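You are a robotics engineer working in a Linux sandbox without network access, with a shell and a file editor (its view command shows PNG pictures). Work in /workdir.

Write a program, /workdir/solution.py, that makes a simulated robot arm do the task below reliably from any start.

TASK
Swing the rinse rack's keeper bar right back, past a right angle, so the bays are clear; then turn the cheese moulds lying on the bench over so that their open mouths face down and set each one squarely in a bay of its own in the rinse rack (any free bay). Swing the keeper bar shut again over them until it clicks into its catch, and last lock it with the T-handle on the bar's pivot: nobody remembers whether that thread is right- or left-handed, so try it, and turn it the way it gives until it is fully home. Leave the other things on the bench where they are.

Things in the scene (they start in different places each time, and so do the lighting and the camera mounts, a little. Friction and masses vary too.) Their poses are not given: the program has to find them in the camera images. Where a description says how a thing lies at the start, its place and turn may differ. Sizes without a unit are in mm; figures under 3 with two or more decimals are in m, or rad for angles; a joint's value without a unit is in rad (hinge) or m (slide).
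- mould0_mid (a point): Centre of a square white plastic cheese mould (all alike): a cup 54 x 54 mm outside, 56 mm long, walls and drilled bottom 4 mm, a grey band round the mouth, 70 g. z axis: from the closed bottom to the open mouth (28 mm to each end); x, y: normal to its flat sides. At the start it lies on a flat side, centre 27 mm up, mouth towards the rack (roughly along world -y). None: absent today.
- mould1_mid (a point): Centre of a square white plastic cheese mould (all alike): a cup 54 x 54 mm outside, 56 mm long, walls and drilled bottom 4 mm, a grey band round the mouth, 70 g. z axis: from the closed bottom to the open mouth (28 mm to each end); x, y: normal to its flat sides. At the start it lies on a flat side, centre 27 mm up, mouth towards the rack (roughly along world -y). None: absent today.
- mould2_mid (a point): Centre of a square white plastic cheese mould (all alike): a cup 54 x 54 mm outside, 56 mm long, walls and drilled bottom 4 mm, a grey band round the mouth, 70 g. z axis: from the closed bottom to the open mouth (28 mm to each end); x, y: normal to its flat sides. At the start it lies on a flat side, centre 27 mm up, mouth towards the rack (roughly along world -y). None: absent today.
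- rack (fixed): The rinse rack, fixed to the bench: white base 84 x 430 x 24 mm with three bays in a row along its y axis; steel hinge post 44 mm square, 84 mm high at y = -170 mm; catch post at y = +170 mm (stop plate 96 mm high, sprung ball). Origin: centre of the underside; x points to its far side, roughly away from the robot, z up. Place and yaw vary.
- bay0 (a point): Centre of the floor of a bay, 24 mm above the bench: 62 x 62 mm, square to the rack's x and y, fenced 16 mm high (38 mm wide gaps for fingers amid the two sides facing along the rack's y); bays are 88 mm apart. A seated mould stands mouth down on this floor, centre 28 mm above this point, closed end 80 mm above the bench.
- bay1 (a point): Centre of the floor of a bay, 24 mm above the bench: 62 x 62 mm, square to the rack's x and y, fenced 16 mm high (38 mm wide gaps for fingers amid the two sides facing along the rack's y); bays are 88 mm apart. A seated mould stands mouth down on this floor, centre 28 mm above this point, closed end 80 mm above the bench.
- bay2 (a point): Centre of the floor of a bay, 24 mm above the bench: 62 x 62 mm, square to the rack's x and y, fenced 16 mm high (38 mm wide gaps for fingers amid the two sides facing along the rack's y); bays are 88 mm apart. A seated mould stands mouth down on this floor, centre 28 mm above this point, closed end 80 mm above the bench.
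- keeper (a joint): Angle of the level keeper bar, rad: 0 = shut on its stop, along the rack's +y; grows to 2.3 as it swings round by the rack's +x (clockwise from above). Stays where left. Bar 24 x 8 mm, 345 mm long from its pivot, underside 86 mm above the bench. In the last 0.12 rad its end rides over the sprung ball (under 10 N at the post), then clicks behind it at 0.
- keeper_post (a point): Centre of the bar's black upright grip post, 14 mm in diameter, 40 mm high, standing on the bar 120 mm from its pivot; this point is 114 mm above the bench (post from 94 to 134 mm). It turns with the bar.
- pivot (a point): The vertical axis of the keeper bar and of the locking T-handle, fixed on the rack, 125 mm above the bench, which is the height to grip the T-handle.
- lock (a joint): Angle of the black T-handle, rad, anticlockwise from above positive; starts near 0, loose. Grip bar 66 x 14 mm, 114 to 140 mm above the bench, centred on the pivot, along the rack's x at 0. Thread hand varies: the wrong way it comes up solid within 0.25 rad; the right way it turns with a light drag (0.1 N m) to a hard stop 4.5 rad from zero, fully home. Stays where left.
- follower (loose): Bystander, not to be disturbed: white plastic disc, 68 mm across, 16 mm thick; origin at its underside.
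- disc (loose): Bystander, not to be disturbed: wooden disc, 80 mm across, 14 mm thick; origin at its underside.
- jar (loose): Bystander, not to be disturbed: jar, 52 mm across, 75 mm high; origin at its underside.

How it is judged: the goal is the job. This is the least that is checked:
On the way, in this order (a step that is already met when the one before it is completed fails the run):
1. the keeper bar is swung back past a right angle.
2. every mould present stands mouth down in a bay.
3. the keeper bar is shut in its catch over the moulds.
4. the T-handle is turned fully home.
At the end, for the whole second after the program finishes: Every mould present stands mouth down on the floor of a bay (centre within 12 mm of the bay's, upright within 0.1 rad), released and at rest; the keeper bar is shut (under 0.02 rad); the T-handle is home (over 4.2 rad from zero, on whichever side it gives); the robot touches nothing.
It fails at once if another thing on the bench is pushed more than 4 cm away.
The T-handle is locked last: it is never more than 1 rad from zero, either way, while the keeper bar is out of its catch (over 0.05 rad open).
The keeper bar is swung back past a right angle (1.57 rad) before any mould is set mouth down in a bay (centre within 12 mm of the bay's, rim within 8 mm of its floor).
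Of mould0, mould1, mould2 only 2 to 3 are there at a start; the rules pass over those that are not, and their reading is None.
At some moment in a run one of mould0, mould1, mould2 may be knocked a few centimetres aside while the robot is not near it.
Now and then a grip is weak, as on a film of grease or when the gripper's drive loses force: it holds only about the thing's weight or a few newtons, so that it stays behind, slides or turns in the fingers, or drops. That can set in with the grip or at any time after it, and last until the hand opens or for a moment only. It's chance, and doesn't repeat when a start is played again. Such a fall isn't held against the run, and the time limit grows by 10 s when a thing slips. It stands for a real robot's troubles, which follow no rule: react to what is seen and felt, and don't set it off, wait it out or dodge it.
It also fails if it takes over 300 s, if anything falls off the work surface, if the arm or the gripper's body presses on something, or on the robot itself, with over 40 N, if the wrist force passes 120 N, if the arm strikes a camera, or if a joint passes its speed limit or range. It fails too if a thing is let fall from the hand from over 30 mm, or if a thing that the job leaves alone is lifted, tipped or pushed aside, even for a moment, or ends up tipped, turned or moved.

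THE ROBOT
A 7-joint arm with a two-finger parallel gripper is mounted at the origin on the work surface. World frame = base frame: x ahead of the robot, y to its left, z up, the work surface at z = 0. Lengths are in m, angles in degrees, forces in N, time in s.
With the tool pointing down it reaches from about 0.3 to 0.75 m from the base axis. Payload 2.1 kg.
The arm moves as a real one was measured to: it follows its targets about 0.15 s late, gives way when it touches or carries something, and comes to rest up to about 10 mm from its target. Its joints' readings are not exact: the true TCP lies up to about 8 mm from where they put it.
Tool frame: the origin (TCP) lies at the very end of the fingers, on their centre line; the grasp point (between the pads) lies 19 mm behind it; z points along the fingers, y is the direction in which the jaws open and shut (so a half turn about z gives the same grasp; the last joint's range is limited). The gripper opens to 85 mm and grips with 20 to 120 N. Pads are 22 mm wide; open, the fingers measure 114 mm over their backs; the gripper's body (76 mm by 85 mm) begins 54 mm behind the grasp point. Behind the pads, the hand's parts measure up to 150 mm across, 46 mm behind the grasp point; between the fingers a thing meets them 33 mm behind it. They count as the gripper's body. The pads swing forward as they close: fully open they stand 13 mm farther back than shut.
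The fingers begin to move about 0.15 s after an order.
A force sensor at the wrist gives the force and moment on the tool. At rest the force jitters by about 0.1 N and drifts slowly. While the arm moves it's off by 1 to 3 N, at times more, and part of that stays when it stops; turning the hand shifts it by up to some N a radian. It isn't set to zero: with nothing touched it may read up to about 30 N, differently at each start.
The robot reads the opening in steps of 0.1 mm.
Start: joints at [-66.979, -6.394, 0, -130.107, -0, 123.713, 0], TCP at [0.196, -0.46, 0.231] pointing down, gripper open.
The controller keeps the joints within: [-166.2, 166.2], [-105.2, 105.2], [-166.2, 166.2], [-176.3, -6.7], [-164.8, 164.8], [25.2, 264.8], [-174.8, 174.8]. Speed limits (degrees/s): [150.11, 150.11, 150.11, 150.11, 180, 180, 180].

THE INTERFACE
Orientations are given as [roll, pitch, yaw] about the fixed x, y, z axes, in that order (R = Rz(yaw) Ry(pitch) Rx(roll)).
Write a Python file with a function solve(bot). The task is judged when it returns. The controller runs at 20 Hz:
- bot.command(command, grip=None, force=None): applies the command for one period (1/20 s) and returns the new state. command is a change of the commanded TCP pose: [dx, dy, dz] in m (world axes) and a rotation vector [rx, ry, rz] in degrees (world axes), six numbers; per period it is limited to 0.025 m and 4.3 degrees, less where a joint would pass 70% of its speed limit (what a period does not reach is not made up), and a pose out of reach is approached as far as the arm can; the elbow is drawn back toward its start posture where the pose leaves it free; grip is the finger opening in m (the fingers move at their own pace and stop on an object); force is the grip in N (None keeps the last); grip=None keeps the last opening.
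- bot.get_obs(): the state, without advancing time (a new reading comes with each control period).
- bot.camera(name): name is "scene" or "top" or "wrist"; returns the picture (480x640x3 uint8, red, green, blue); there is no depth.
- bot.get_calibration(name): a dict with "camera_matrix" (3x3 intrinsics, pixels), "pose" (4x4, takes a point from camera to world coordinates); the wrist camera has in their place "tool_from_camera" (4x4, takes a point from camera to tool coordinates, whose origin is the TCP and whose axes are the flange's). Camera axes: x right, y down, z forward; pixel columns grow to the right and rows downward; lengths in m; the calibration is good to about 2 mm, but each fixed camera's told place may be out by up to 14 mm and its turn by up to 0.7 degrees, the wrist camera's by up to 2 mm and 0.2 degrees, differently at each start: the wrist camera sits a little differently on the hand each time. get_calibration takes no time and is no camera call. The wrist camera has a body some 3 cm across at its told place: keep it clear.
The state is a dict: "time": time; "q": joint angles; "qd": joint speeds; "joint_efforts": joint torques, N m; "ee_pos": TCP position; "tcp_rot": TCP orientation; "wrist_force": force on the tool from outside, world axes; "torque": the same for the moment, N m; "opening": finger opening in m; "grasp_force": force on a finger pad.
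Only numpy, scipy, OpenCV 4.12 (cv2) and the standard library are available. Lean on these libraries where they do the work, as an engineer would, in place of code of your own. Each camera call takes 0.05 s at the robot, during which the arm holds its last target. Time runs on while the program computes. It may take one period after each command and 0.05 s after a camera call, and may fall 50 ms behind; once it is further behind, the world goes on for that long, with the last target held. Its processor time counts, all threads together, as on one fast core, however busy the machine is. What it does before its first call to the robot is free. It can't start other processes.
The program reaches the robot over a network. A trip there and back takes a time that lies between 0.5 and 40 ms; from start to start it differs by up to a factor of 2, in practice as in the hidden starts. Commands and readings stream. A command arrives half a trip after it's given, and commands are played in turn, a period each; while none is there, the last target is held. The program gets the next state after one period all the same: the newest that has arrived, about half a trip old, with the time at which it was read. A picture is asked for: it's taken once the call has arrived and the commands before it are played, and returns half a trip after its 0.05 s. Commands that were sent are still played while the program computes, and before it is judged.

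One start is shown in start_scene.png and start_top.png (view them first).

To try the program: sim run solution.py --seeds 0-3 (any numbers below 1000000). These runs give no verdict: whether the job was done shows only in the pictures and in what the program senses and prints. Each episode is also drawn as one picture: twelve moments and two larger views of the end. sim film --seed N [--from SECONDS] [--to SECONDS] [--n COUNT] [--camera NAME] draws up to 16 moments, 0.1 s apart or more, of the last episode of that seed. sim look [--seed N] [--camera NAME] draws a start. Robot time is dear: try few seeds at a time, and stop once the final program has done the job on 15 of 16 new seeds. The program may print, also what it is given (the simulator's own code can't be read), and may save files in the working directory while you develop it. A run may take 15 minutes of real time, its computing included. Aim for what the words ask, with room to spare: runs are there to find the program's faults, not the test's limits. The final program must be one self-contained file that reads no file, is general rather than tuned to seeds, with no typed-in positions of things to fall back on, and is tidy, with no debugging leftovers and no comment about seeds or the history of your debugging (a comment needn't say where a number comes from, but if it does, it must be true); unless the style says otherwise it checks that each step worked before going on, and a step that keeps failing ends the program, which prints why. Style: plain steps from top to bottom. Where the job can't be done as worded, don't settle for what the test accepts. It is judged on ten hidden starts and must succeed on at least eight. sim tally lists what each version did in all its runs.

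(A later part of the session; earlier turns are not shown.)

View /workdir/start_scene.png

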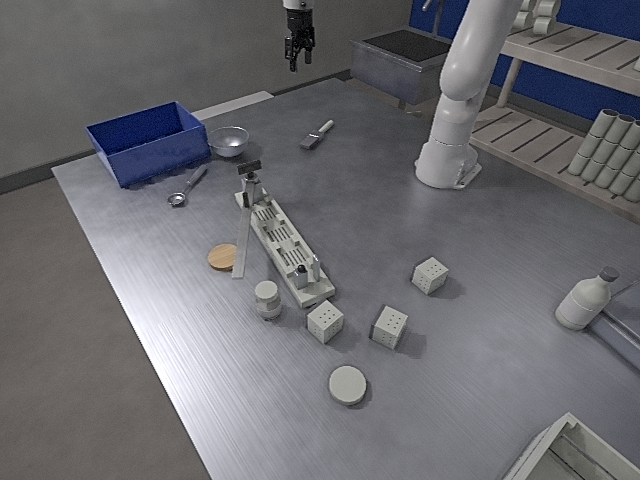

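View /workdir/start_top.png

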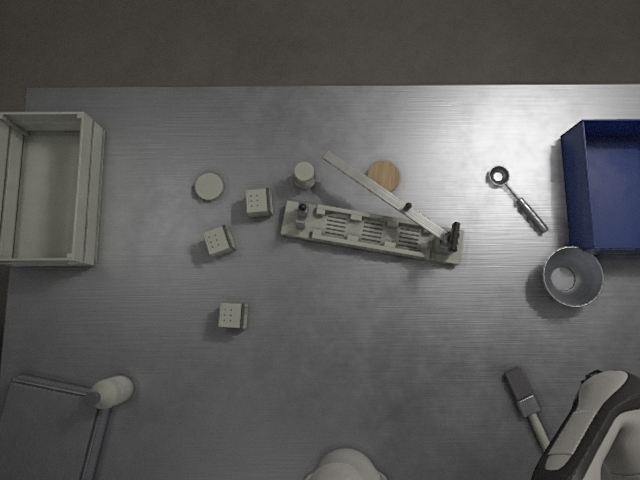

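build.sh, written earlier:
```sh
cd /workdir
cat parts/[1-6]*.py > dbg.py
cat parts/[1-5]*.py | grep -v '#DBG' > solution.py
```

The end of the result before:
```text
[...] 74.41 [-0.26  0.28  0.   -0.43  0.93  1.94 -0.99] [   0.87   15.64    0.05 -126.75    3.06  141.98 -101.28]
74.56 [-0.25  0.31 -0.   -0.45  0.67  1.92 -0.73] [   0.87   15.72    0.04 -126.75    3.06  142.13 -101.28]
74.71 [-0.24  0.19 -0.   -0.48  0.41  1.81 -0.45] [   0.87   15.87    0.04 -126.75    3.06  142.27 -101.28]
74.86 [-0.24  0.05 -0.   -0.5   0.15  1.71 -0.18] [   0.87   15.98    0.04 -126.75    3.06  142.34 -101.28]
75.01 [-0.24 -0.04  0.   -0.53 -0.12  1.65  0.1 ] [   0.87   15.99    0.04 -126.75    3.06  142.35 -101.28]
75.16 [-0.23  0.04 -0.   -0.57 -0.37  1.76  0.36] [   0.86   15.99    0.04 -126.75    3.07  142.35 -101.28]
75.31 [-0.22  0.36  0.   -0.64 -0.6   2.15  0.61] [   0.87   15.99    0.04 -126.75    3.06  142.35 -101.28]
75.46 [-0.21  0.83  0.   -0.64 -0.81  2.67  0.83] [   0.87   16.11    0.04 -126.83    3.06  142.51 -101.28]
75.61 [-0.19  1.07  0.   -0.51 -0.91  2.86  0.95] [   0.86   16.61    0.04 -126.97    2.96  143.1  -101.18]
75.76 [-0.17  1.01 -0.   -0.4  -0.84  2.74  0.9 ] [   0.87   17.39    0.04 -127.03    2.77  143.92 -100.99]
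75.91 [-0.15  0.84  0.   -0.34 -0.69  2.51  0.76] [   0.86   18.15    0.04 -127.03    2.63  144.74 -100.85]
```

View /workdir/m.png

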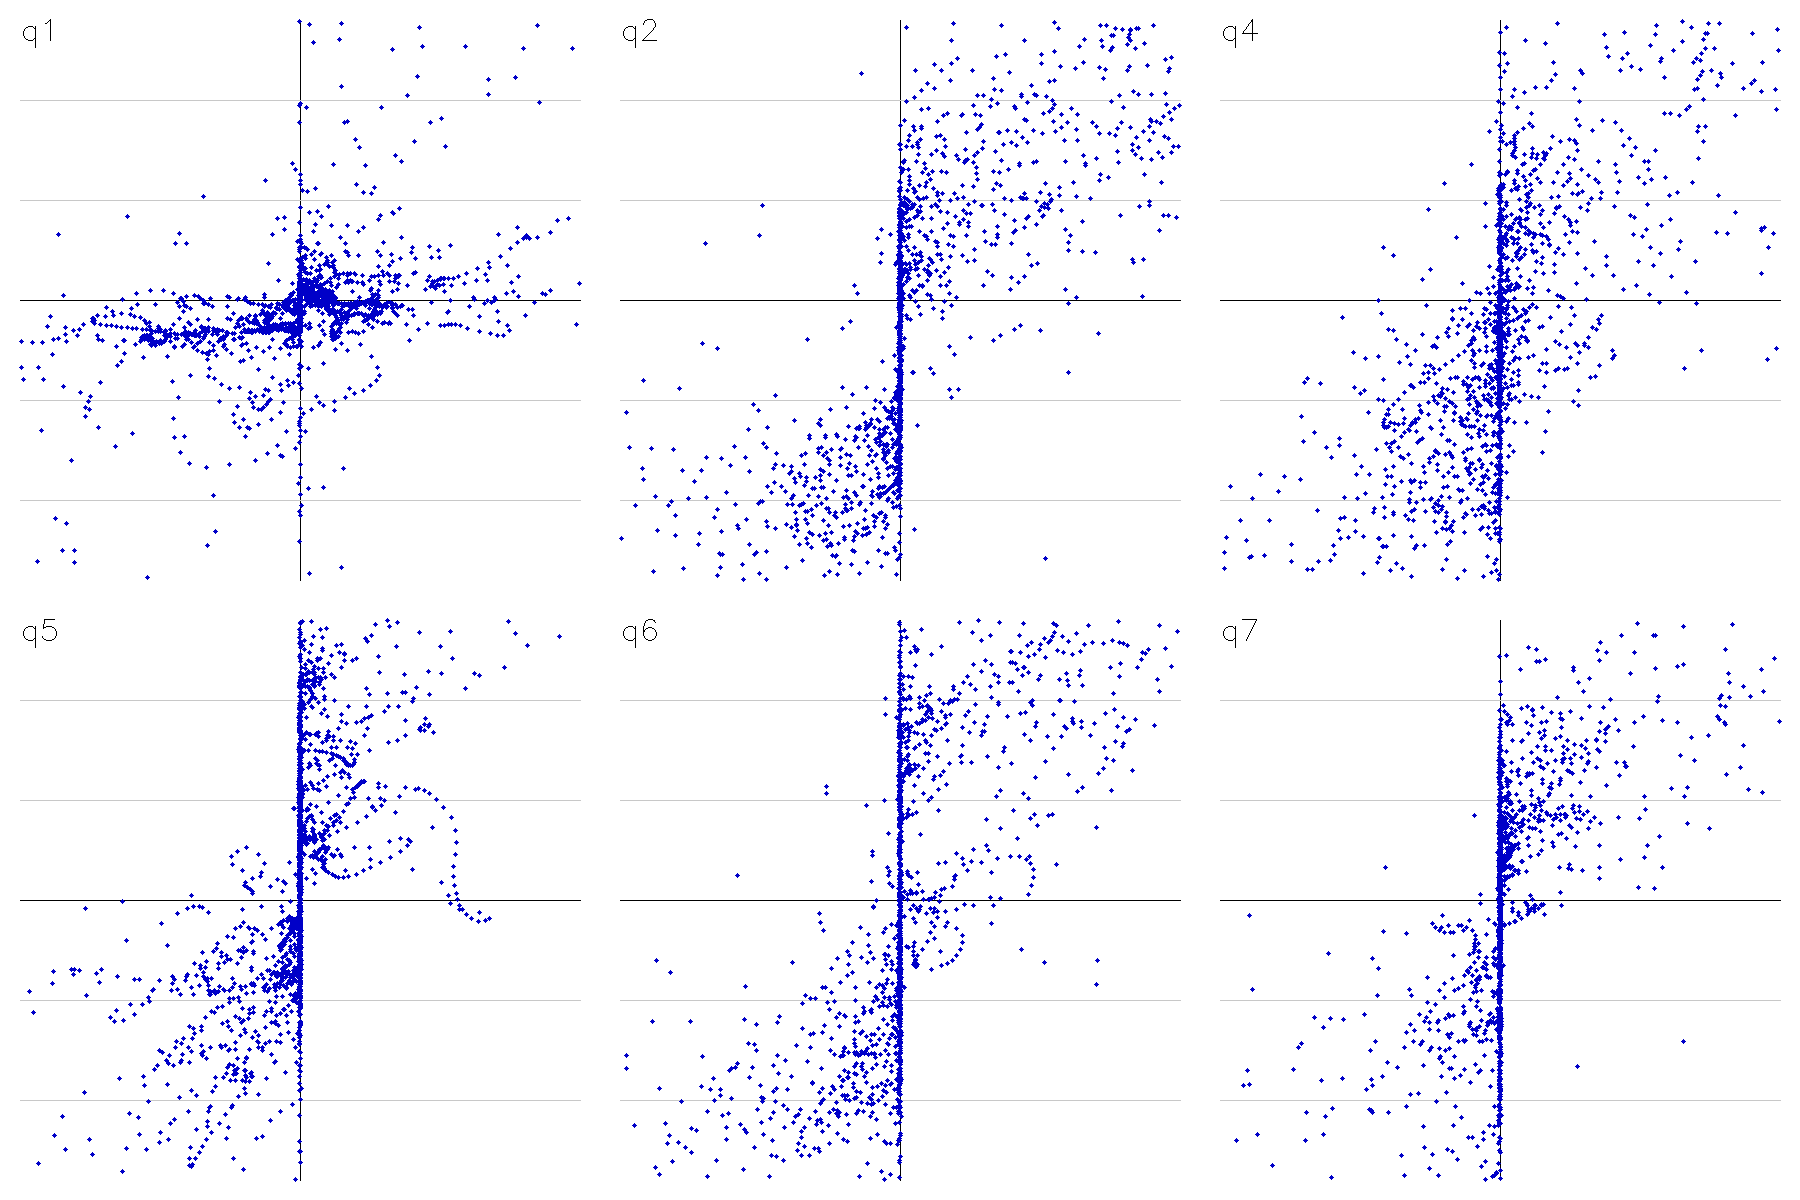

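```bash
cd /workdir; cat parts/[1-3]*.py > exp.py; cat >> exp.py <<'E'
def solve(bot):
    np.set_printoptions(precision=1,suppress=True,linewidth=220,floatmode='fixed')
    arm=Arm(bot)
    def slide(pose,ki,kp,dith,speed=.06):
        z=arm.goal[2];sg=np.sign(pose[2]-z);E=[];t=arm.state['time'];F=[]
        for i in range(100):
            e=difference(tool_frame(pose),arm.tool);h=e[2]*sg;e[2]=0
            if h<.001:break
            E.append(e);F.append(arm.force)
            arm.trim+=ki*e
            z+=sg*min(speed,.005+2.5*h,.015*(i+1))*.05
            extra=kp*e+dith*(-1)**i*np.array([.002,.002,.001,.8*DEG,.8*DEG,.5*DEG])
            arm.trim+=extra;arm.tick(at_height(pose,z));arm.trim-=extra
        arm.trim[2]+=z-pose[2]
        for i in range(4):arm.tick(pose)
        E=np.array(E)
        print('   %+d %.1fs'%(sg,arm.state['time']-t),np.hypot(E[::3,0],E[::3,1])*1000,'end',difference(tool_frame(pose),arm.tool)*[1e3,1e3,1e3,57,57,57],'F',np.ptp(F,axis=0))
    arm.move(upright((.4,.25,.17),np.pi/2),trimming=False)
    for ki,kp,d in ((.18,0,0),(.3,.8,0),(.4,1.5,0),(.3,.8,1),(.2,0,2)):
        print(ki,kp,d)
        for xy in ((.55,.25),(.38,.1)):
            arm.move(upright((*xy,.17),np.pi/2),trimming=False)
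            slide(upright((*xy,.11),np.pi/2),ki,kp,d)
            slide(upright((*xy,.17),np.pi/2),ki,kp,d)
E
sim run exp.py --seeds 1
```

```text
seed 1: ran (50.67 s)
  peaks (forces smoothed over 0.04 s; joint_speed as a share of its limit): {'wrist_N': 11.79, 'joint_speed': 0.58}
  printed:
    0.18 0 0
       -1 1.5s [1.4 2.6 3.3 3.3 5.7 7.3 4.2 1.9 4.0] end [-3.1 -0.3  4.0  0.2  0.5 -0.3] F [1.3 1.1 1.7]
       +1 1.7s [3.1 3.6 3.7 5.6 7.6 4.4 0.1 2.3 2.2 1.1] end [-0.1 -0.0 -2.2  0.1 -0.2 -0.1] F [1.6 1.2 1.3]
       -1 1.7s [6.0 8.5 5.2 3.6 2.3 0.6 0.6 0.6 0.8 1.4] end [-1.3 -0.6  4.0  0.0 -0.3  0.0] F [1.5 1.5 1.2]
       +1 1.7s [1.4 1.8 1.9 4.2 7.9 5.9 1.5 1.7 2.4 1.5] end [ 0.3 -0.0 -2.6  0.0 -0.3 -0.0] F [1.2 1.4 1.2]
    0.3 0.8 0
       -1 1.7s [6.9 3.5 0.6 1.8 3.5 3.1 0.6 3.7 2.8 4.9] end [ 0.4 -4.2  3.6  0.1  0.2 -0.5] F [1.7 2.0 1.9]
       +1 1.6s [4.2 2.4 5.2 7.8 6.6 4.2 3.4 4.4 2.1 3.9] end [ 0.1  1.0 -3.4  0.0 -0.2  0.1] F [1.0 1.9 1.3]
       -1 1.8s [7.6 8.9 3.7 1.0 3.7 4.4 2.5 5.4 1.1 4.5 1.0] end [-3.2 -0.2  3.0 -0.1  0.3  0.3] F [2.2 2.0 1.9]
       +1 1.7s [3.2 2.7 2.8 5.0 3.5 1.3 2.0 1.6 2.0 0.8] end [ 0.6 -1.1 -5.0 -0.1  0.2 -0.2] F [1.7 1.8 1.0]
    0.4 1.5 0
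       -1 1.6s [7.3 4.1 2.3 1.0 4.0 1.2 0.7 1.1 0.3 3.8] end [-1.9  2.3  7.1 -0.4  0.9  0.5] F [2.5 1.6 2.8]
       +1 1.9s [  3.0   2.3   6.0   2.3  15.2   1.3  34.0   3.8  76.3  22.3  84.7 100.9] end [-30.7  89.2  -4.9   1.7   0.0   5.1] F [11.4 20.2  4.0]
       -1 1.6s [121.2 118.3  73.8  13.4  86.4 126.0  60.7  26.6  83.4  73.6] end [ 27.2 -68.2  19.9   6.1  -9.3  -6.5] F [12.2 15.9  6.5]
       +1 2.1s [73.4 72.5 17.6 66.3 87.3 25.3 90.2 82.6 34.5 93.4 86.3 40.7 89.8] end [ 47.7 -13.6 -13.8   7.0  -8.1   0.5] F [ 8.5 21.1  3.2]
    0.3 0.8 1
       -1 2.3s [57.0 53.0 18.8 28.2 37.7  7.5 39.6  5.5 52.8 12.5 72.7 36.9 69.6 87.0 20.2] end [ 48.5 -91.2   3.6  -1.3  -1.9  -3.7] F [10.8 19.5  5.7]
       +1 1.7s [103.3  69.6  19.1  60.6  70.1  30.9  96.1  12.9  90.3  81.6] end [ 39.5 -89.3  -3.5  -1.6  -1.0  -4.9] F [11.4 20.6  4.2]
       -1 1.6s [78.0 76.7 30.8 52.7 69.4 15.3 79.8 18.4 74.6 63.3] end [ 29.5 -94.3   3.2   0.7   0.4  -5.2] F [ 8.2 23.9  4.0]
       +1 1.8s [98.8 72.0 14.1 65.8 68.4 25.8 83.7 14.5 76.7 62.2 37.0] end [ 24.3 -63.6  -3.6   2.0  -0.6  -1.9] F [ 7.9 23.3  4.4]
    0.2 0 2
       -1 1.6s [54.6 53.8 30.9  8.3 27.1 19.5  2.9 10.6 10.1  3.3] end [-4.5  2.2  2.5 -0.7  0.1  0.4] F [4.7 5.5 3.1]
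       +1 1.6s [5.0 5.2 6.0 7.9 8.7 5.6 1.4 3.1 4.1 3.5] end [ 0.8  1.0 -3.4  0.3  0.3  0.1] F [3.1 1.8 2.1]
       -1 1.7s [6.9 9.4 5.0 1.9 1.4 2.3 2.7 2.8 2.2 1.4] end [-0.9 -0.9  3.0  0.0 -0.3  0.4] F [2.7 2.4 2.9]
       +1 1.6s [1.2 2.0 5.3 8.8 9.9 6.8 2.5 2.7 4.2 3.9] end [ 1.0  0.1 -4.2  0.2  0.5  0.3] F [3.4 1.8 2.3]
seed 1 drawn, picture: /workdir/pics/film_4_1.png
1 run
```

```bash
cd /workdir; cat > ident2.py <<'E'
from kin import *
from scipy.optimize import least_squares
def jac(q,back=0):
    F=fk(q);z=F[:,:3,2];p=F[-1,:3,3]-back*F[-1,:3,2];return np.c_[np.cross(z,p-F[:,:3,3]),z].T
def load(f,t0,t1):
    cal,shots,log=pickle.load(open(f,'rb'))
    T=T_of(log[0][2]);p=T[:3,3].copy();R=Rot.from_matrix(T[:3,:3]);out=[]
    P=[]
    for c,g,o in log:
        p=p+c[:3];R=Rot.from_rotvec(c[3:],degrees=True)*R;P.append((p,R))
    for i,(c,g,o) in enumerate(log):
        if i<3 or not t0<o['time']<t1: continue
        q=np.radians(o['q']);J=jac(q);J3=J.copy();J3[:,2]=0
        es=[np.linalg.pinv(J3)@np.r_[P[k][0]-o['ee_pos'],(P[k][1]*Rot.from_euler('xyz',o['tcp_rot'],degrees=True).inv()).as_rotvec()] for k in (i,i-1,i-2)]
        out.append((q,np.radians(o['qd']),np.array(es),o['joint_efforts']))
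    return out
if __name__=='__main__':
  D_=load('d/run_1028.pkl',13,43)+load('d/ex_503.pkl',3,12.2)+load('d/ex2_503.pkl',3.6,9.9)
  q,qd,e,tau=[np.array(x) for x in zip(*D_)]
  slow=abs(qd).max(1)<.35;q,qd,e,tau=q[slow],qd[slow],e[slow],tau[slow];print(len(q))
  # gravity basis
  def gb(q):
    F=fk(q);B=np.zeros((7,7*4))
    for l in range(7):
        for k,v in enumerate((F[l,:3,3],F[l,:3,0],F[l,:3,1],F[l,:3,2])):
            for j in range(l+1): B[j,l*4+k]=np.cross(F[j,:3,2],v-(F[j,:3,3] if k==0 else 0))[2]
    return B
  G=np.array([gb(x) for x in q])
  for back in (0,.019,.1,.1734):
   J=np.array([jac(x,back) for x in q])
   for w in (0,.3,.6,1):
    ee=e[:,0]*(1-w)+e[:,1]*w
    cols=[]
    for v in (ee,-qd):
        for j in (1,3,5): c=np.zeros_like(v);c[:,j]=v[:,j];cols.append(c)
        for s in (slice(0,3),slice(3,6)): cols.append(np.einsum('nij,ni->nj',J[:,s],np.einsum('nij,nj->ni',J[:,s],v)))
    A_=np.concatenate([np.stack(cols,-1),G],-1)[:,[1,3,5]].reshape(-1,38);b=tau[:,[1,3,5]].ravel()
    x=np.linalg.lstsq(A_,b,rcond=1e-6)[0];print(back,w,x[:10].round(1),(A_@x-b).reshape(-1,3).std(0))
E
python3 ident2.py
```

```text
Traceback (most recent call last):
  File "/workdir/ident2.py", line 18, in <module>
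    D_=load('d/run_1028.pkl',13,43)+load('d/ex_503.pkl',3,12.2)+load('d/ex2_503.pkl',3.6,9.9)
                                    ~~~~^^^^^^^^^^^^^^^^^^^^^^^
  File "/workdir/ident2.py", line 7, in load
    T=T_of(log[0][2]);p=T[:3,3].copy();R=Rot.from_matrix(T[:3,:3]);out=[]
           ~~~~~~^^^
KeyError: 2
```

```bash
cd /workdir; sed -i "s/+load('d\/ex_503.pkl',3,12.2)+load('d\/ex2_503.pkl',3.6,9.9)//" ident2.py; python3 ident2.py
```

```text
391
0 0 [ 41.2   4.5  20.  202.2   4.1   5.1  -0.4   2.5   7.7   0.4] [0.684  0.5041 0.3118]
0 0.3 [ 45.3   5.7  22.  227.9   2.7   6.1   0.2   2.9   8.6   0.4] [0.6283 0.4826 0.2941]
0 0.6 [ 49.6   7.2  24.2 259.4   1.    7.    1.    3.2   9.8   0.5] [0.5678 0.4561 0.2784]
0 1 [ 55.4   9.3  27.  312.8  -2.    8.    2.    3.6  11.8   0.5] [0.4887 0.4139 0.2648]
0.019 0 [ 40.    4.8  19.8 211.2   5.4   5.   -0.3   2.4   8.8   0.4] [0.6779 0.4967 0.303 ]
0.019 0.3 [ 43.9   6.   21.8 238.6   4.1   5.9   0.3   2.8  10.    0.5] [0.6205 0.4739 0.2844]
0.019 0.6 [ 48.    7.5  24.  272.7   2.5   6.8   1.1   3.2  11.4   0.5] [0.5573 0.4456 0.2676]
0.019 1 [ 53.4   9.7  26.8 331.1  -0.2   7.9   2.1   3.6  13.8   0.6] [0.4722 0.3994 0.2528]
0.1 0 [ 34.2   6.4  18.6 247.1  10.1   4.5   0.    2.1  13.6   0.7] [0.6592 0.467  0.263 ]
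0.1 0.3 [ 37.2   7.9  20.5 281.8   9.6   5.3   0.7   2.5  15.4   0.8] [0.5959 0.4392 0.2382]
0.1 0.6 [ 40.2   9.7  22.5 326.2   8.9   6.1   1.5   2.8  17.8   0.9] [0.5232 0.4031 0.2125]
0.1 1 [ 43.5  12.4  25.1 406.    7.5   7.    2.7   3.2  22.1   1. ] [0.4137 0.3388 0.1817]
0.1734 0 [ 28.4   8.6  17.  269.9  12.8   4.    0.4   1.7  17.    0.8] [0.6539 0.4486 0.2491]
0.1734 0.3 [ 30.7  10.4  18.6 308.7  12.8   4.8   1.1   2.   19.2   0.9] [0.5884 0.4188 0.2221]
0.1734 0.6 [ 32.6  12.5  20.2 358.8  12.7   5.5   2.    2.3  22.    1.1] [0.5115 0.3797 0.1917]
0.1734 1 [ 33.9  15.9  22.3 450.6  12.7   6.3   3.3   2.5  27.4   1.3] [0.3903 0.3077 0.1459]
```

```bash
cd /workdir; sed -i "s/for k in (i,i-1,i-2)/for k in (i-1,i-2,i-3)/; s/for back in (0,.019,.1,.1734)/for back in (.1734,)/; s/(0,.3,.6,1)/(0,.3,.5,.7,.85,1,1.2)/" ident2.py; cat >> ident2.py <<'E'
  Kq=np.array([40,30,50,25,35,25,10.]);Kx=np.array([750,750,750,15,15,15.]);Dq=np.array([4,6,5,5,3,2,1.]);Dx=np.array([37,37,37,2,2,2.])
  ee=e[:,0]*.3+e[:,1]*.7
  t=Kq*ee-Dq*qd+np.einsum('nij,ni->nj',J,Kx*np.einsum('nij,nj->ni',J,ee)-Dx*np.einsum('nij,nj->ni',J,qd))
  for j in range(7):
    for s in (1,-1):
        m=(s*qd[:,j]>.01); print(j+1,s,m.sum(),np.percentile(t[m,j],(20,50,80)).round(2))
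E
python3 ident2.py
```

```text
391
0.1734 0 [ 33.9  15.9  22.3 450.6  12.7   6.3   3.3   2.5  27.4   1.3] [0.3903 0.3077 0.1459]
0.1734 0.3 [ 34.1  18.4  23.6 526.3  12.9   6.7   4.2   2.6  29.5   1.4] [0.2973 0.2512 0.1088]
0.1734 0.5 [ 33.4  20.1  24.4 588.3  13.    6.8   4.7   2.6  31.2   1.5] [0.2278 0.2054 0.0822]
0.1734 0.7 [ 31.9  21.7  25.  660.4  13.2   6.7   5.2   2.5  33.    1.6] [0.1533 0.1549 0.0551]
0.1734 0.85 [ 30.1  22.9  25.5 720.9  13.4   6.6   5.6   2.4  34.3   1.7] [0.0989 0.1201 0.0374]
0.1734 1 [ 27.9  23.8  25.8 785.4  13.5   6.4   5.8   2.3  35.3   1.7] [0.071  0.1053 0.0313]
0.1734 1.2 [ 24.5  24.6  26.  872.2  13.8   6.1   5.9   2.1  35.7   1.7] [0.1359 0.1485 0.0512]
1 1 90 [0.1  0.9  2.97]
1 -1 89 [-1.17 -0.13  0.2 ]
2 1 107 [-0.39  0.91  1.98]
2 -1 107 [-3.72 -2.54 -1.95]
3 1 82 [-0.31 -0.22  0.05]
3 -1 100 [-0.34  0.35  0.9 ]
4 1 85 [0.87 1.21 1.73]
4 -1 116 [-1.2  -0.46 -0.13]
5 1 55 [0.54 0.62 1.15]
5 -1 27 [-1.64 -1.39 -1.05]
6 1 99 [0.79 0.94 1.14]
6 -1 97 [-0.79 -0.7  -0.67]
7 1 79 [0.4  0.46 0.56]
7 -1 82 [-0.41 -0.35 -0.21]
```

```bash
cd /workdir; sed -i "s/ee=e\[:,0\]\*.3+e\[:,1\]\*.7/ee=e[:,1]/; s/m=(s\*qd\[:,j\]>.01)/m=(s*qd[:,j]>.006)\&(abs(qd).max(1)<.2)/" ident2.py; python3 ident2.py | tail -14
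python3 - <<'E'
s=open('parts/3_arm.py').read()
a=s.index("def reachable");b=s.index("    def read(self")
s=s[:a]+'''# The arm's servo, as identified from its joint torques: springs and dampers in the joints and at
# the flange, and dry friction in the joints.
FLANGE_TO_TCP = 0.1734
JOINT_SPRING, FLANGE_SPRING = np.diag([40, 30, 50, 25, 35, 25, 10]), np.diag([750] * 3 + [15] * 3)
JOINT_DAMPER, FLANGE_DAMPER = np.diag([4, 6, 5, 5, 3, 2, 1]), np.diag([37] * 3 + [2] * 3)
JOINT_FRICTION = np.array([0.4, 1.1, 0.4, 0.8, 0.8, 0.75, 0.35])


def kinematics(q, behind=0.0):
    """The tool frame, and the Jacobian of a point `behind` the TCP."""
    turns = np.tile(np.eye(4), (7, 1, 1))
    turns[:, :3, :3] = Rotation.from_rotvec(np.outer(q, Z)).as_matrix()
    joints = np.array(list(itertools.accumulate(LINKS @ turns, np.matmul)))
    axes = joints[:, :3, 2]
    return joints[-1], np.c_[np.cross(axes, apply(joints[-1], -Z * behind) - joints[:, :3, 3]), axes].T


def reachable(pose):
    """Whether the arm can take this hand pose with its elbow up."""
    target, bearing = tool_frame(pose), np.arctan2(pose[1], pose[0])
    q = np.array([bearing, 0.2, 0, -2.2, 0, 2.4, bearing - pose[5]])
    for _ in range(25):
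        tool, J = kinematics(q)
        error = difference(target, tool)
        if np.linalg.norm(error) < 1e-3:
            return bool(np.all((q > JOINT_LOW) & (q < JOINT_HIGH)))
        step = np.linalg.pinv(J * (np.arange(7) != 2)) @ error
        q += step * min(1, 0.4 / abs(step).max())
    return False


def lead(q, velocity):
    """How far the target must lead the hand for all joints to overcome friction and lag alike."""
    J, flange = kinematics(q)[1], kinematics(q, FLANGE_TO_TCP)[1]
    rates = np.linalg.pinv(J, 0.02) @ velocity
    drag = JOINT_FRICTION * np.clip(rates / (0.7 * DEG), -1, 1) + (JOINT_DAMPER + flange.T @ FLANGE_DAMPER @ flange) @ rates
    return J @ np.linalg.solve(JOINT_SPRING + flange.T @ FLANGE_SPRING @ flange, drag) - LAG * velocity

LAG=0.1
class Arm:
    """Moves the hand through poses, trimming out the offset at which the arm comes to rest."""

    def __init__(self, bot):
        self.bot = bot
        self.read(bot.get_obs())
        self.goal = hand_pose(self.tool)
        self.sent = self.tool
        self.trim = np.zeros(6)
        self.recent = deque([self.tool] * 4, maxlen=4)      # the hand is seen this many periods late
        self.grip, self.grip_force = 0.085, 40

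'''+s[b:]
s=s.replace('''        step = difference(displaced(target, self.trim), self.sent)''','''        step = difference(displaced(target, self.trim + lead(self.state["q"] * DEG, pace / 0.2)), self.sent)''')
s=s.replace("self.trim += 0.18 *","self.trim += self.ki *")
open('parts/3_arm.py','w').write(s)
E
cat parts/[1-3]*.py > exp.py; cat >> exp.py <<'E'
def solve(bot):
    np.set_printoptions(precision=1,suppress=True,linewidth=220,floatmode='fixed')
    arm=Arm(bot);arm.ki=0
    def mv(p,speed):
        E=[];t=arm.state['time'];R=[]
        def rec():
            E.append(difference(arm.recent[0],arm.tool));return False
        d=(p-arm.goal)[:3];d/=np.linalg.norm(d)
        arm.move(p,speed,stop=rec)
        for i in range(4):arm.tick(p,True);rec()
        e=np.array(E)[:,:3]*1000;al=e@d;lat=np.linalg.norm(e-al[:,None]*d,axis=1)
        print('  ',d.round(),'%.1fs'%(arm.state['time']-t),'lat',lat[::3],'along',al[::3],'end',difference(tool_frame(p),arm.tool)*[1e3,1e3,1e3,57,57,57])
    arm.move(upright((.4,.25,.17),np.pi/2),trimming=False)
    for ki in (0,.08,.16):
        arm.ki=ki;print(ki)
        for xy in ((.55,.25),(.38,.1)):
            mv(upright((*xy,.17),np.pi/2),.3)
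            mv(upright((*xy,.11),np.pi/2),.05)
            mv(upright((*xy,.17),np.pi/2),.1)
E
sim run exp.py --seeds 2
```

```text
1 1 67 [0.53 0.96 2.14]
1 -1 84 [-0.8  -0.14  0.13]
2 1 79 [-0.48  0.64  1.69]
2 -1 94 [-3.04 -2.6  -2.2 ]
3 1 86 [-0.32 -0.21 -0.02]
3 -1 81 [0.06 0.45 0.76]
4 1 65 [0.93 1.15 1.53]
4 -1 98 [-0.67 -0.34  0.02]
5 1 48 [0.52 0.55 1.12]
5 -1 12 [-1.56 -1.28 -1.01]
6 1 76 [0.75 0.93 1.09]
6 -1 84 [-0.73 -0.68 -0.66]
7 1 56 [0.38 0.41 0.48]
7 -1 66 [-0.37 -0.34 -0.21]
seed 2: ran (31.12 s)
  peaks (forces smoothed over 0.04 s; joint_speed as a share of its limit): {'wrist_N': 1.62, 'joint_speed': 0.39}
  printed:
    0
       [1.0 0.0 0.0] 1.1s lat [3.6 2.9 1.9 5.3 4.7 1.1 5.4 4.7] along [ 0.5  0.5  7.2 16.0 17.0  8.9  0.6 -2.8] end [-2.6 -1.7  4.3 -0.6 -0.3 -0.0]
       [ 0.0  0.0 -1.0] 1.8s lat [3.2 3.0 2.1 1.4 2.3 2.7 2.7 2.7 2.7 2.8 2.8 2.7 2.9] along [-4.2 -4.1 -2.3  0.2  2.0  1.9  1.4  1.3  1.5  1.4 -0.0 -1.1 -1.2] end [ 0.3  2.9  1.2  0.5 -0.0 -0.1]
       [0.0 0.0 1.0] 1.2s lat [3.0 2.8 1.2 2.1 2.3 1.7 1.2 1.3 1.5] along [1.2 2.0 5.6 8.6 7.7 5.9 3.2 1.4 1.4] end [-1.3  0.8  1.4  0.0 -0.0  0.1]
       [-1.0 -1.0  0.0] 1.4s lat [2.1 2.6 4.8 5.0 2.3 0.9 0.2 1.1 2.7 3.1] along [ 0.4  1.3  8.7 17.2 17.3 14.5 12.7  5.9 -1.7 -2.9] end [ 4.1 -0.2 -1.1 -0.2 -0.2  0.0]
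       [ 0.0  0.0 -1.0] 1.8s lat [4.1 4.1 2.5 1.7 1.5 1.6 1.5 1.5 1.5 1.5 1.4 1.2 1.2] along [ 1.0  0.7  0.8  1.3  1.2  1.0  1.1  1.2  1.2  1.0 -0.4 -1.8 -1.8] end [ 1.2 -0.5  1.8 -0.0 -0.4  0.1]
       [0.0 0.0 1.0] 1.2s lat [1.2 1.2 0.9 1.8 2.2 1.8 1.4 1.2 1.2] along [1.8 2.4 5.5 8.3 7.6 5.7 2.7 0.6 0.6] end [-0.0 -1.2  0.6 -0.3 -0.1  0.1]
    0.08
       [1.0 1.0 0.0] 1.4s lat [1.1 0.9 2.0 5.8 5.5 1.6 1.2 2.7 4.0 2.6] along [-0.8  0.6  9.0 17.2 16.2 15.0 13.2  6.5 -1.1 -3.3] end [-2.7 -1.9  2.6 -0.3 -0.2 -0.1]
       [ 0.0  0.0 -1.0] 1.8s lat [3.3 3.3 2.4 0.9 2.6 3.3 2.8 1.9 1.1 0.6 0.3 0.2 0.3] along [-2.6 -2.2  0.1  2.9  4.6  4.2  2.6  1.3  0.9  0.5 -1.0 -2.2 -2.2] end [ 0.1 -0.2  2.2 -0.0 -0.0 -0.0]
       [0.0 0.0 1.0] 1.2s lat [0.2 0.3 2.6 3.8 3.8 3.3 2.7 2.0 2.0] along [ 2.2  2.7  5.2  7.3  6.4  4.8  2.1 -0.8 -1.1] end [-2.0  0.2 -1.1  0.3  0.3 -0.0]
       [-1.0 -1.0  0.0] 1.4s lat [1.8 1.5 2.8 2.7 1.4 2.5 2.2 2.8 4.2 3.9] along [ 1.3  1.8  8.0 16.3 16.3 13.7 11.9  4.9 -2.8 -4.8] end [ 5.5  1.0 -2.7  0.3 -0.0  0.5]
       [ 0.0  0.0 -1.0] 1.8s lat [5.7 5.1 1.8 0.2 1.6 1.8 1.6 1.5 1.1 0.6 0.5 0.8 1.1] along [ 2.4  1.5  0.5  0.6  0.8  0.3  0.0  0.1  0.2  0.0 -1.4 -2.8 -2.8] end [-0.6  0.9  2.8  0.1 -0.1 -0.0]
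       [0.0 0.0 1.0] 1.2s lat [1.1 1.1 2.1 2.9 2.9 2.4 1.7 1.1 0.9] along [ 2.8  3.2  4.9  6.4  5.6  4.0  1.0 -1.8 -2.0] end [-0.8  0.4 -2.0 -0.0  0.2 -0.1]
    0.16
       [1.0 1.0 0.0] 1.4s lat [2.2 1.9 3.6 6.2 5.9 1.6 0.9 1.9 2.9 1.5] along [-0.4  0.8  8.7 17.0 16.0 14.8 13.0  6.3 -1.6 -4.8] end [-2.8 -4.1  0.9 -0.8 -0.2 -0.2]
       [ 0.0  0.0 -1.0] 1.8s lat [5.1 4.9 2.8 1.3 4.1 5.0 3.7 1.8 0.9 0.7 0.7 0.6 1.1] along [-0.8 -0.5  1.0  2.7  4.0  4.0  2.0 -0.6 -1.7 -1.2 -1.3 -1.8 -1.3] end [-1.1  0.1  1.3  0.2  0.2  0.1]
       [0.0 0.0 1.0] 1.2s lat [1.3 1.9 3.1 3.9 3.8 3.2 2.5 1.4 1.1] along [ 1.0  1.2  4.0  6.6  5.6  3.8  1.0 -2.4 -2.7] end [-1.0 -0.4 -2.7  0.1 -0.1  0.2]
       [-1.0 -1.0  0.0] 1.4s lat [2.3 0.2 3.5 3.4 0.8 2.1 2.5 3.6 5.1 4.9] along [ 0.6  0.0  6.9 15.2 15.3 12.6 10.9  3.9 -4.0 -6.4] end [ 7.9  0.8 -1.8 -0.4 -0.3 -0.3]
       [ 0.0  0.0 -1.0] 1.8s lat [8.1 5.3 0.2 2.6 3.2 3.3 2.6 0.9 0.5 1.0 0.7 0.4 0.3] along [ 1.3  0.3 -1.6 -1.8 -0.8  0.9  1.6  0.6 -0.2 -0.4 -1.5 -2.6 -2.5] end [-0.0  0.3  2.5  0.1  0.2  0.1]
       [0.0 0.0 1.0] 1.2s lat [0.2 1.1 2.4 2.9 2.7 2.2 1.4 0.4 0.4] along [ 2.4  2.1  3.0  4.4  3.7  2.1 -0.8 -3.7 -3.7] end [ 0.0  0.4 -3.7  0.1  0.1  0.1]
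seed 2 drawn, picture: /workdir/pics/film_5_2.png
1 run
```

```bash
cd /workdir; python3 - <<'E'
import pickle,numpy as np
cal,shots,log=pickle.load(open('d/run_1028.pkl','rb'))
lim=np.array([150]*4+[180]*3)
print([(round(o['time'],1),int(np.argmax(abs(o['qd'])/lim))+1,round((abs(o['qd'])/lim).max(),2)) for c,g,o in log if (abs(o['qd'])/lim).max()>.55])
s=open('parts/3_arm.py').read()
a=s.index("def lead");b=s.index("    def fingers")
s=s[:a]+'''def lead(q, velocity):
    """How far the target must lead the hand for all joints to overcome friction and lag alike.

    Also returns the speed of the fastest joint.
    """
    J, flange = kinematics(q)[1], kinematics(q, FLANGE_TO_TCP)[1]
    rates = np.linalg.pinv(J, 0.02) @ velocity
    drag = JOINT_FRICTION * np.clip(rates / (0.7 * DEG), -1, 1) + (JOINT_DAMPER + flange.T @ FLANGE_DAMPER @ flange) @ rates
    stretch = np.linalg.solve(JOINT_SPRING + flange.T @ FLANGE_SPRING @ flange, drag)
    return J @ stretch - 0.1 * velocity, abs(rates).max()


class Arm:
    """Moves the hand through poses. Slow moves also trim out the offset from the target."""

    def __init__(self, bot):
        self.bot = bot
        self.read(bot.get_obs())
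        self.goal = hand_pose(self.tool)
        self.sent = self.tool
        self.trim = np.zeros(6)
        self.recent = deque([self.tool] * 5, maxlen=5)      # the hand is seen this many periods late
        self.joint_speed = 0.0
        self.grip, self.grip_force = 0.085, 40

    def read(self, state):
        self.state = state
        self.tool = frame(state["ee_pos"], Rotation.from_euler("xyz", state["tcp_rot"], degrees=True).as_rotvec())
        self.force, self.torque = np.array(state["wrist_force"]), np.array(state["torque"])
        self.opening = state["opening"]

    def tick(self, pose, trimming=False):
        self.goal, target = pose, tool_frame(pose)
        if trimming:
            self.trim += 0.1 * difference(self.recent[0], self.tool)
        ahead, self.joint_speed = lead(np.radians(self.state["q"]), difference(target, self.recent[-3]) / (3 * PERIOD))
        self.recent.append(target)
        step = difference(displaced(target, self.trim + ahead), self.sent)
        step /= max(1, np.linalg.norm(step[:3]) / 0.024, np.linalg.norm(step[3:]) / (4.2 * DEG))
        self.sent = displaced(self.sent, step)
        self.read(self.bot.command(np.r_[step[:3], step[3:] / DEG], self.grip, self.grip_force))

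    def follow(self, path, seconds, stop, trimming=False):
        """Run along path(0..1). Returns False if stop() ended the move, leaving the arm relaxed."""
        n = int(seconds / PERIOD) + 6
        steps = np.minimum(np.minimum(np.arange(1, n + 1), np.arange(n, 0, -1)), 6)
        progress, i, pace = np.r_[0, np.cumsum(steps) / steps.sum()], 0.0, 1.0
        while i < n:
            pace = max(0.88 * pace, 0.2) if self.joint_speed > 70 * DEG else min(1.04 * pace, 1)
            i += pace
            self.tick(path(np.interp(i, np.arange(n + 1), progress)), trimming)
            if stop():
                self.relax()
                return False
        return True

    def move(self, pose, speed, force, turn=65 * DEG, stop=lambda: False, trimming=False):
        """Straight move that ends early, returning False, on a push of `force` or on stop()."""
        start, change, rest = self.goal, pose - self.goal, self.force
        seconds = max(np.linalg.norm(change[:3]) / speed, np.linalg.norm(change[3:] * (1.3, 1.3, 1)) / turn)
        return self.follow(lambda s: start + s * change, seconds,
                           lambda: np.linalg.norm(self.force - rest) > force or stop(), trimming)

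    def go(self, pose, speed=0.3):
        """A move through free space."""
        if np.abs(pose - self.goal).max() > 1e-3 and not self.move(pose, speed, force=25):
            raise Failure("the hand ran into something")

    def creep(self, pose, speed, force, stop=lambda: False):
        """A slow, exact move close to things. Returns False if it ends early."""
        self.wait()
        for _ in range(40):
            error = difference(tool_frame(self.goal), self.tool)
            if np.linalg.norm(error[:3]) < 0.006 and np.linalg.norm(error[3:]) < 2 * DEG:
                break
            self.tick(self.goal, trimming=True)
        return self.move(pose, speed, force, stop=stop, trimming=True)

    def relax(self):
        """Stop pushing: aim at where the hand is."""
        pose = hand_pose(self.tool)
        pose[5] = self.goal[5] + wrap(pose[5] - self.goal[5])
        self.recent.extend([self.tool] * 5)
        for _ in range(4):
            self.tick(pose)

    def wait(self):
        """Hold the goal until the hand is still."""
        for _ in range(20):
            before = self.tool
            self.tick(self.goal)
            change = difference(self.tool, before)
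            if self.joint_speed < 1e-6 and np.linalg.norm(change[:3]) < 0.0003 and np.linalg.norm(change[3:]) < 0.08 * DEG:
                break

'''+s[b:]
a=s.index("        for _ in range(20):",s.index("def look"));b=s.index("        picture =")
s=s[:a]+"        self.wait()\n"+s[b:]
s=s.replace("if i >= 6 and","if i >= 5 and")
open('parts/3_arm.py','w').write(s)
s=open('parts/1_head.py').read()
s=s.replace("TRAVEL_Z = 0.175             # the fingertips clear everything around the rack at this height\n","").replace("DEG = np.pi / 180\n","DEG = np.pi / 180\nPERIOD = 0.05\n")
open('parts/1_head.py','w').write(s)

s=open('parts/2_vision.py').read()
a=s.index("def darkest_turn");b=s.index("def find_round_top")
s=s[:a]+'''def darkness(view, pivot, body, angles):
    """How much darker than its surroundings the picture is where a black body would be, at each angle."""
    depth = cv2.morphologyEx(view.log, cv2.MORPH_BLACKHAT, np.ones((61, 61), np.uint8))
    points = np.array([apply(pivot @ frame(rotvec=Z * angle), body) for angle in angles])
    values = cv2.remap(depth, np.float32(view.project(points)), None, cv2.INTER_LINEAR) * view.sees(points)
    return np.sort(values, axis=1)[:, :len(body) * 2 // 3].mean(1)


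def find_keeper(view, rack):
    """The keeper's angle: where the black post and the bar's two edges show together."""
    pivot = rack @ frame(Y * PIVOT_Y)
    angles = -np.arange(-0.06, 2.36, 0.01)
    post = darkness(view, pivot, POST_BODY, angles)
    fits = []
    for angle in angles[post > 0.7 * post.max()]:
        bar = pivot @ frame(rotvec=Z * angle)
        bar, score = fit_edges(view, bar, BAR_EDGES, np.array([np.r_[bar[:3, 0], 0, 0, 0], FREE[5]]), (5, 3, 2))
        if distance(bar, pivot) < 0.005:
            fits.append((score * darkness_at(bar), wrap(heading(rack) - heading(bar))))
    return fits


'''+s[b:]
s=s.replace('''            fits.append((score * darkness_at(bar), wrap(heading(rack) - heading(bar))))
    return fits
''','''            angle = wrap(heading(rack) - heading(bar))
            fits.append((score * np.interp(angle, -angles, post), angle))
    print("   keeper", post.max(), -angles[np.argmax(post)], np.array(sorted(fits)[::-3]).T)  #DBG
    if not fits or max(fits)[0] < 0.06:
        raise Failure("the wrist camera does not find the keeper bar")
    return max(fits)[1]


def find_handle(view, pivot, expected):
    """The T-handle's angle. It looks alike every half turn, so it is sought around `expected`."""
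    angles = expected + np.arange(-1.4, 1.4, 0.02)
    dark = darkness(view, pivot, HANDLE_BODY, angles)
    print("   handle", expected, dark[::7])  #DBG
    if np.ptp(dark) < 0.1:
        raise Failure("the wrist camera does not find the T-handle")
    return np.average(angles, weights=np.maximum(dark - dark.max() + 0.4 * np.ptp(dark), 0))
''')
s=s.replace("def find_round_top(views, height, radius):","def find_round_top(views, height, radius, ys):").replace("    xs, ys = np.arange(0.1, 0.85, 0.002), np.arange(-0.2, 0.65, 0.002)\n","    xs, ys = np.arange(0.1, 0.85, 0.002), np.arange(*ys, 0.002)\n")
open('parts/2_vision.py','w').write(s)

s=open('parts/4_plan.py').read()
s=s.replace("points) > 0.014:","points) > 0.018:").replace("0.11 if held is None else 0.07","0.11 if held is None else 0.075")
s=s.replace("mould[1, 2] > -0.85 and mould[1, 2] < 0.85","abs(mould[1, 2]) < 0.85")
open('parts/4_plan.py','w').write(s)

s=open('parts/5_steps.py').read()
def rep(a,b):
    global s
    assert a in s,a
    s=s.replace(a,b)
def cut(a,b,new=''):
    global s
    i=s.index(a);j=s.index(b,i);s=s[:i]+new+s[j:]
cut("def measure_keeper","def locate_rack")
s=s.replace("measure_keeper","find_keeper")
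cut("    def on_post(angle)","    arm.grip = 0.085\n    arm.go(rack_v",'''    def on_post(angle):
        return upright(apply(scene.pivot @ frame(rotvec=-Z * angle), (0, POST_RADIUS, 0.105)),
                       heading(scene.pivot) + np.pi / 2 - max(angle, 0))

    def swing(start, end, rate, force):
        rest = arm.force
        return arm.follow(lambda s: on_post(start + s * (end - start)), abs(end - start) / rate,
                          lambda: np.linalg.norm(arm.force - rest) > force)

    arm.grip = 0.05
    travel(arm, scene, at_height(on_post(scene.keeper), scene.bench + 0.155))
    if arm.creep(on_post(scene.keeper), speed=0.06, force=10):
        arm.fingers(0, force=30)
        if arm.opening > 0.008:
            near = max(goal, min(0.2, scene.keeper))
            if swing(scene.keeper, near, 0.8, force=30) and goal == 0:
                swing(near, -0.25, 0.25, force=15)              # over the ball and up against the stop
            arm.wait()
            arm.relax()
        arm.fingers(0.05)
    arm.go(at_height(arm.goal, scene.bench + 0.16), speed=0.15)
''')
rep("SWEEP = ((0.7, 0.12), (0.62, 0.3), (0.48, 0.36), (0.34, 0.36), (0.38, 0.1), (0.53, 0.03))","SWEEP = ((0.54, 0.05), (0.7, 0.12), (0.62, 0.3), (0.48, 0.36), (0.34, 0.36), (0.38, 0.12))")
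rep("for height, lid, radius in ((0.075, 0.022, 0.03), (0.185, 0.015, 0.04)):","for height, lid, radius, ys in ((0.075, 0.022, 0.03, (-0.15, 0.45)), (0.185, 0.015, 0.04, (0.33, 0.65))):")
rep("scene.bench + height, lid)","scene.bench + height, lid, ys)")
rep("for y in BAY_Y[::-1]:","for y in BAY_Y:");rep("scene.bays = bays[::-1]","scene.bays = bays")
rep('''        if bays:
            arm.go(pose)
        else:
            travel(arm, scene, pose)
        arm.settle(0.003)
''','''        if bays:
            arm.go(pose, speed=0.15)
        else:
            travel(arm, scene, pose)
''')
rep('''    rest = arm.force[2]
    return not arm.move(at_height(arm.goal, arm.goal[2] - depth), speed=0.03, force=14, stop=lambda: arm.force[2] - rest > 6)''','''    arm.wait()
    rest = arm.force[2]
    arm.creep(at_height(arm.goal, arm.goal[2] - depth), speed=0.035, force=14, stop=lambda: arm.force[2] - rest > 5)''')
rep(" Returns whether it did.","")
rep('''    arm.go(at_height(pose, pose[2] + 0.04), speed=0.1)
    arm.settle(0.002)
    if not arm.move(pose, speed=0.06, force=8):''','''    arm.go(at_height(pose, pose[2] + 0.07), speed=0.1)
    if not arm.creep(pose, speed=0.06, force=8):''')
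rep('''    arm.settle(0.002)
    planned =''','''    arm.wait()
    print("   at", difference(arm.tool, tool_frame(pose))[:3] * 1000)  #DBG
    planned =''')
rep("if held is not None and not slipped(held, planned, 0.012, 15 * DEG):","if held is not None and arm.state[\"grasp_force\"] > 25 and not slipped(held, planned, 0.012, 15 * DEG):")
rep('"the mould slipped as it was lifted"','"the grip is weak or the mould slipped as it was lifted"')
rep("        lower(arm, 0.03)\n","        lower(arm, 0.035)\n")
rep("        arm.settle(0.003)\n        before","        before")
rep("pose[2] + 0.018), held)","pose[2] + 0.02), held)");rep("    lower(arm, 0.035)\n    let_go","    lower(arm, 0.04)\n    let_go")
rep("above = FENCE + 0.007","above = FENCE + 0.03")
rep("        if distance(arm.tool, tool_frame(pose)) > 0.04 and not travel(arm, scene, at_height(pose, pose[2] + above + 0.01), held):","        if distance(arm.tool, tool_frame(pose)) > 0.06 and not travel(arm, scene, at_height(pose, pose[2] + above), held):")
rep("        arm.settle(0.0008)\n","")
rep("lower(arm, above + 0.008)","lower(arm, above + 0.012)")
cut("def measure_handle","def turn_handle")
rep("measure_handle(arm, scene, 0)","find_handle(arm.look(), scene.pivot, 0)");rep("measure_handle(arm, scene, angle)","find_handle(arm.look(), scene.pivot, angle)")
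rep("arm.move(pose, turn=rate, force=30, stop=resisted, trimming=False)","if arm.move(pose, speed=0.1, force=30, turn=rate, stop=resisted):\n        arm.wait()")
rep("        arm.settle(0.002)\n        home","        home")
rep("if arm.move(upright(centre, yaw), speed=0.06, force=10):","if arm.creep(upright(centre, yaw), speed=0.05, force=10):")
rep("arm.go(at_height(upright(centre, yaw), clear))","arm.go(at_height(upright(centre, yaw), clear))")
s=s.replace("clear + 0.02","clear").replace("scene.bench + 0.155\n    arm.grip = 0.06","scene.bench + 0.165\n    arm.grip = 0.06")
rep('''        locate_bystanders(scene, survey(arm, scene, SWEEP))
        say(arm, f"{len(scene.moulds)} moulds found")
        locate_bays(arm, scene)
''','''        locate_bays(arm, scene)
        locate_bystanders(scene, survey(arm, scene, SWEEP))
        say(arm, f"{len(scene.moulds)} moulds found")
''')
open('parts/5_steps.py','w').write(s)
E
sh build.sh; cat > t2.py <<'E'
from dbg import *
import pickle,sys
from dev import T_of
np.set_printoptions(precision=3,suppress=True,linewidth=200)
def views(f):
    cal,shots,log=pickle.load(open(f,'rb'))
    return [View(im,cal[n]['camera_matrix'],cal[n]['pose']) if n=='top' else View(im,cal[n]['camera_matrix'],T_of(o)@cal[n]['tool_from_camera'],T_of(o),o['opening']) for n,im,o in shots]
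if __name__=='__main__':
    V=views('d/run_1028.pkl');rack=refine_rack(V[1],find_rack(V[0]),.032,LEVEL)
    for i in (1,2,-4,-3,-2,-1): print(find_keeper(V[i],rack),find_handle(V[i],rack@frame(Y*PIVOT_Y),0))
    print(find_round_top(V[3:9],.188,.015,(.33,.65)))
E
python3 t2.py
```

```text
[(46.3, 4, np.float64(0.6)), (46.3, 4, np.float64(0.64)), (46.4, 4, np.float64(0.67)), (46.4, 4, np.float64(0.69)), (46.5, 4, np.float64(0.71)), (46.5, 4, np.float64(0.72)), (46.6, 4, np.float64(0.7)), (46.6, 4, np.float64(0.59))]
   keeper 0.4366228 0.3700000000000001 [[0.34  0.334 0.1   0.087 0.079]
 [0.831 0.831 0.865 0.406 0.39 ]]
   handle 0 [0.228 0.241 0.26  0.286 0.313 0.297 0.309 0.376 0.396 0.385 0.401 0.361 0.365 0.316 0.276 0.255 0.248 0.205 0.207 0.192]
0.8308843606508769 -0.10869743328320415
   keeper 0.44126025 2.0300000000000002 [[0.166 0.146 0.1   0.081]
 [2.026 2.027 0.381 0.376]]
   handle 0 [0.149 0.192 0.187 0.199 0.214 0.235 0.262 0.337 0.36  0.391 0.356 0.387 0.382 0.342 0.3   0.254 0.227 0.213 0.178 0.157]
2.0257946657941215 0.012937901803677094
   keeper 0.4631667 0.13000000000000003 [[ 0.27   0.252  0.143  0.139  0.127  0.086]
 [-0.002 -0.001  0.073  0.039  0.068  0.116]]
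   handle 0 [0.144 0.159 0.168 0.185 0.197 0.216 0.238 0.311 0.358 0.374 0.308 0.373 0.393 0.331 0.274 0.245 0.221 0.201 0.163 0.144]
-0.0018789392866631616 0.016148880179407757
   keeper 0.45572907 0.010000000000000009 [[ 0.243  0.195  0.143  0.127  0.117  0.103  0.088]
 [-0.    -0.004  0.07   0.053  0.137  0.145  0.097]]
   handle 0 [0.141 0.154 0.172 0.183 0.195 0.211 0.242 0.307 0.342 0.368 0.302 0.37  0.386 0.332 0.269 0.246 0.228 0.197 0.159 0.135]
-0.00040198970534222056 0.026819619927917954
   keeper 0.48007333 0.11000000000000004 [[ 0.218  0.197  0.138  0.123  0.115]
 [ 0.028  0.023  0.119 -0.014  0.073]]
   handle 0 [0.14  0.15  0.166 0.188 0.185 0.212 0.233 0.313 0.353 0.374 0.303 0.377 0.384 0.334 0.267 0.25  0.222 0.187 0.159 0.134]
0.02819032524652254 0.02152886544548645
   keeper 0.46205193 0.13000000000000003 [[ 0.225  0.213  0.152  0.131  0.109  0.09 ]
 [-0.001  0.001  0.034  0.048  0.117 -0.046]]
   handle 0 [0.144 0.153 0.169 0.18  0.195 0.21  0.229 0.318 0.348 0.376 0.308 0.374 0.39  0.337 0.267 0.245 0.223 0.201 0.164 0.141]
-0.001138549486420004 0.0196350050611822
(array([0.318, 0.406, 0.188]), np.float32(0.2768716))
```

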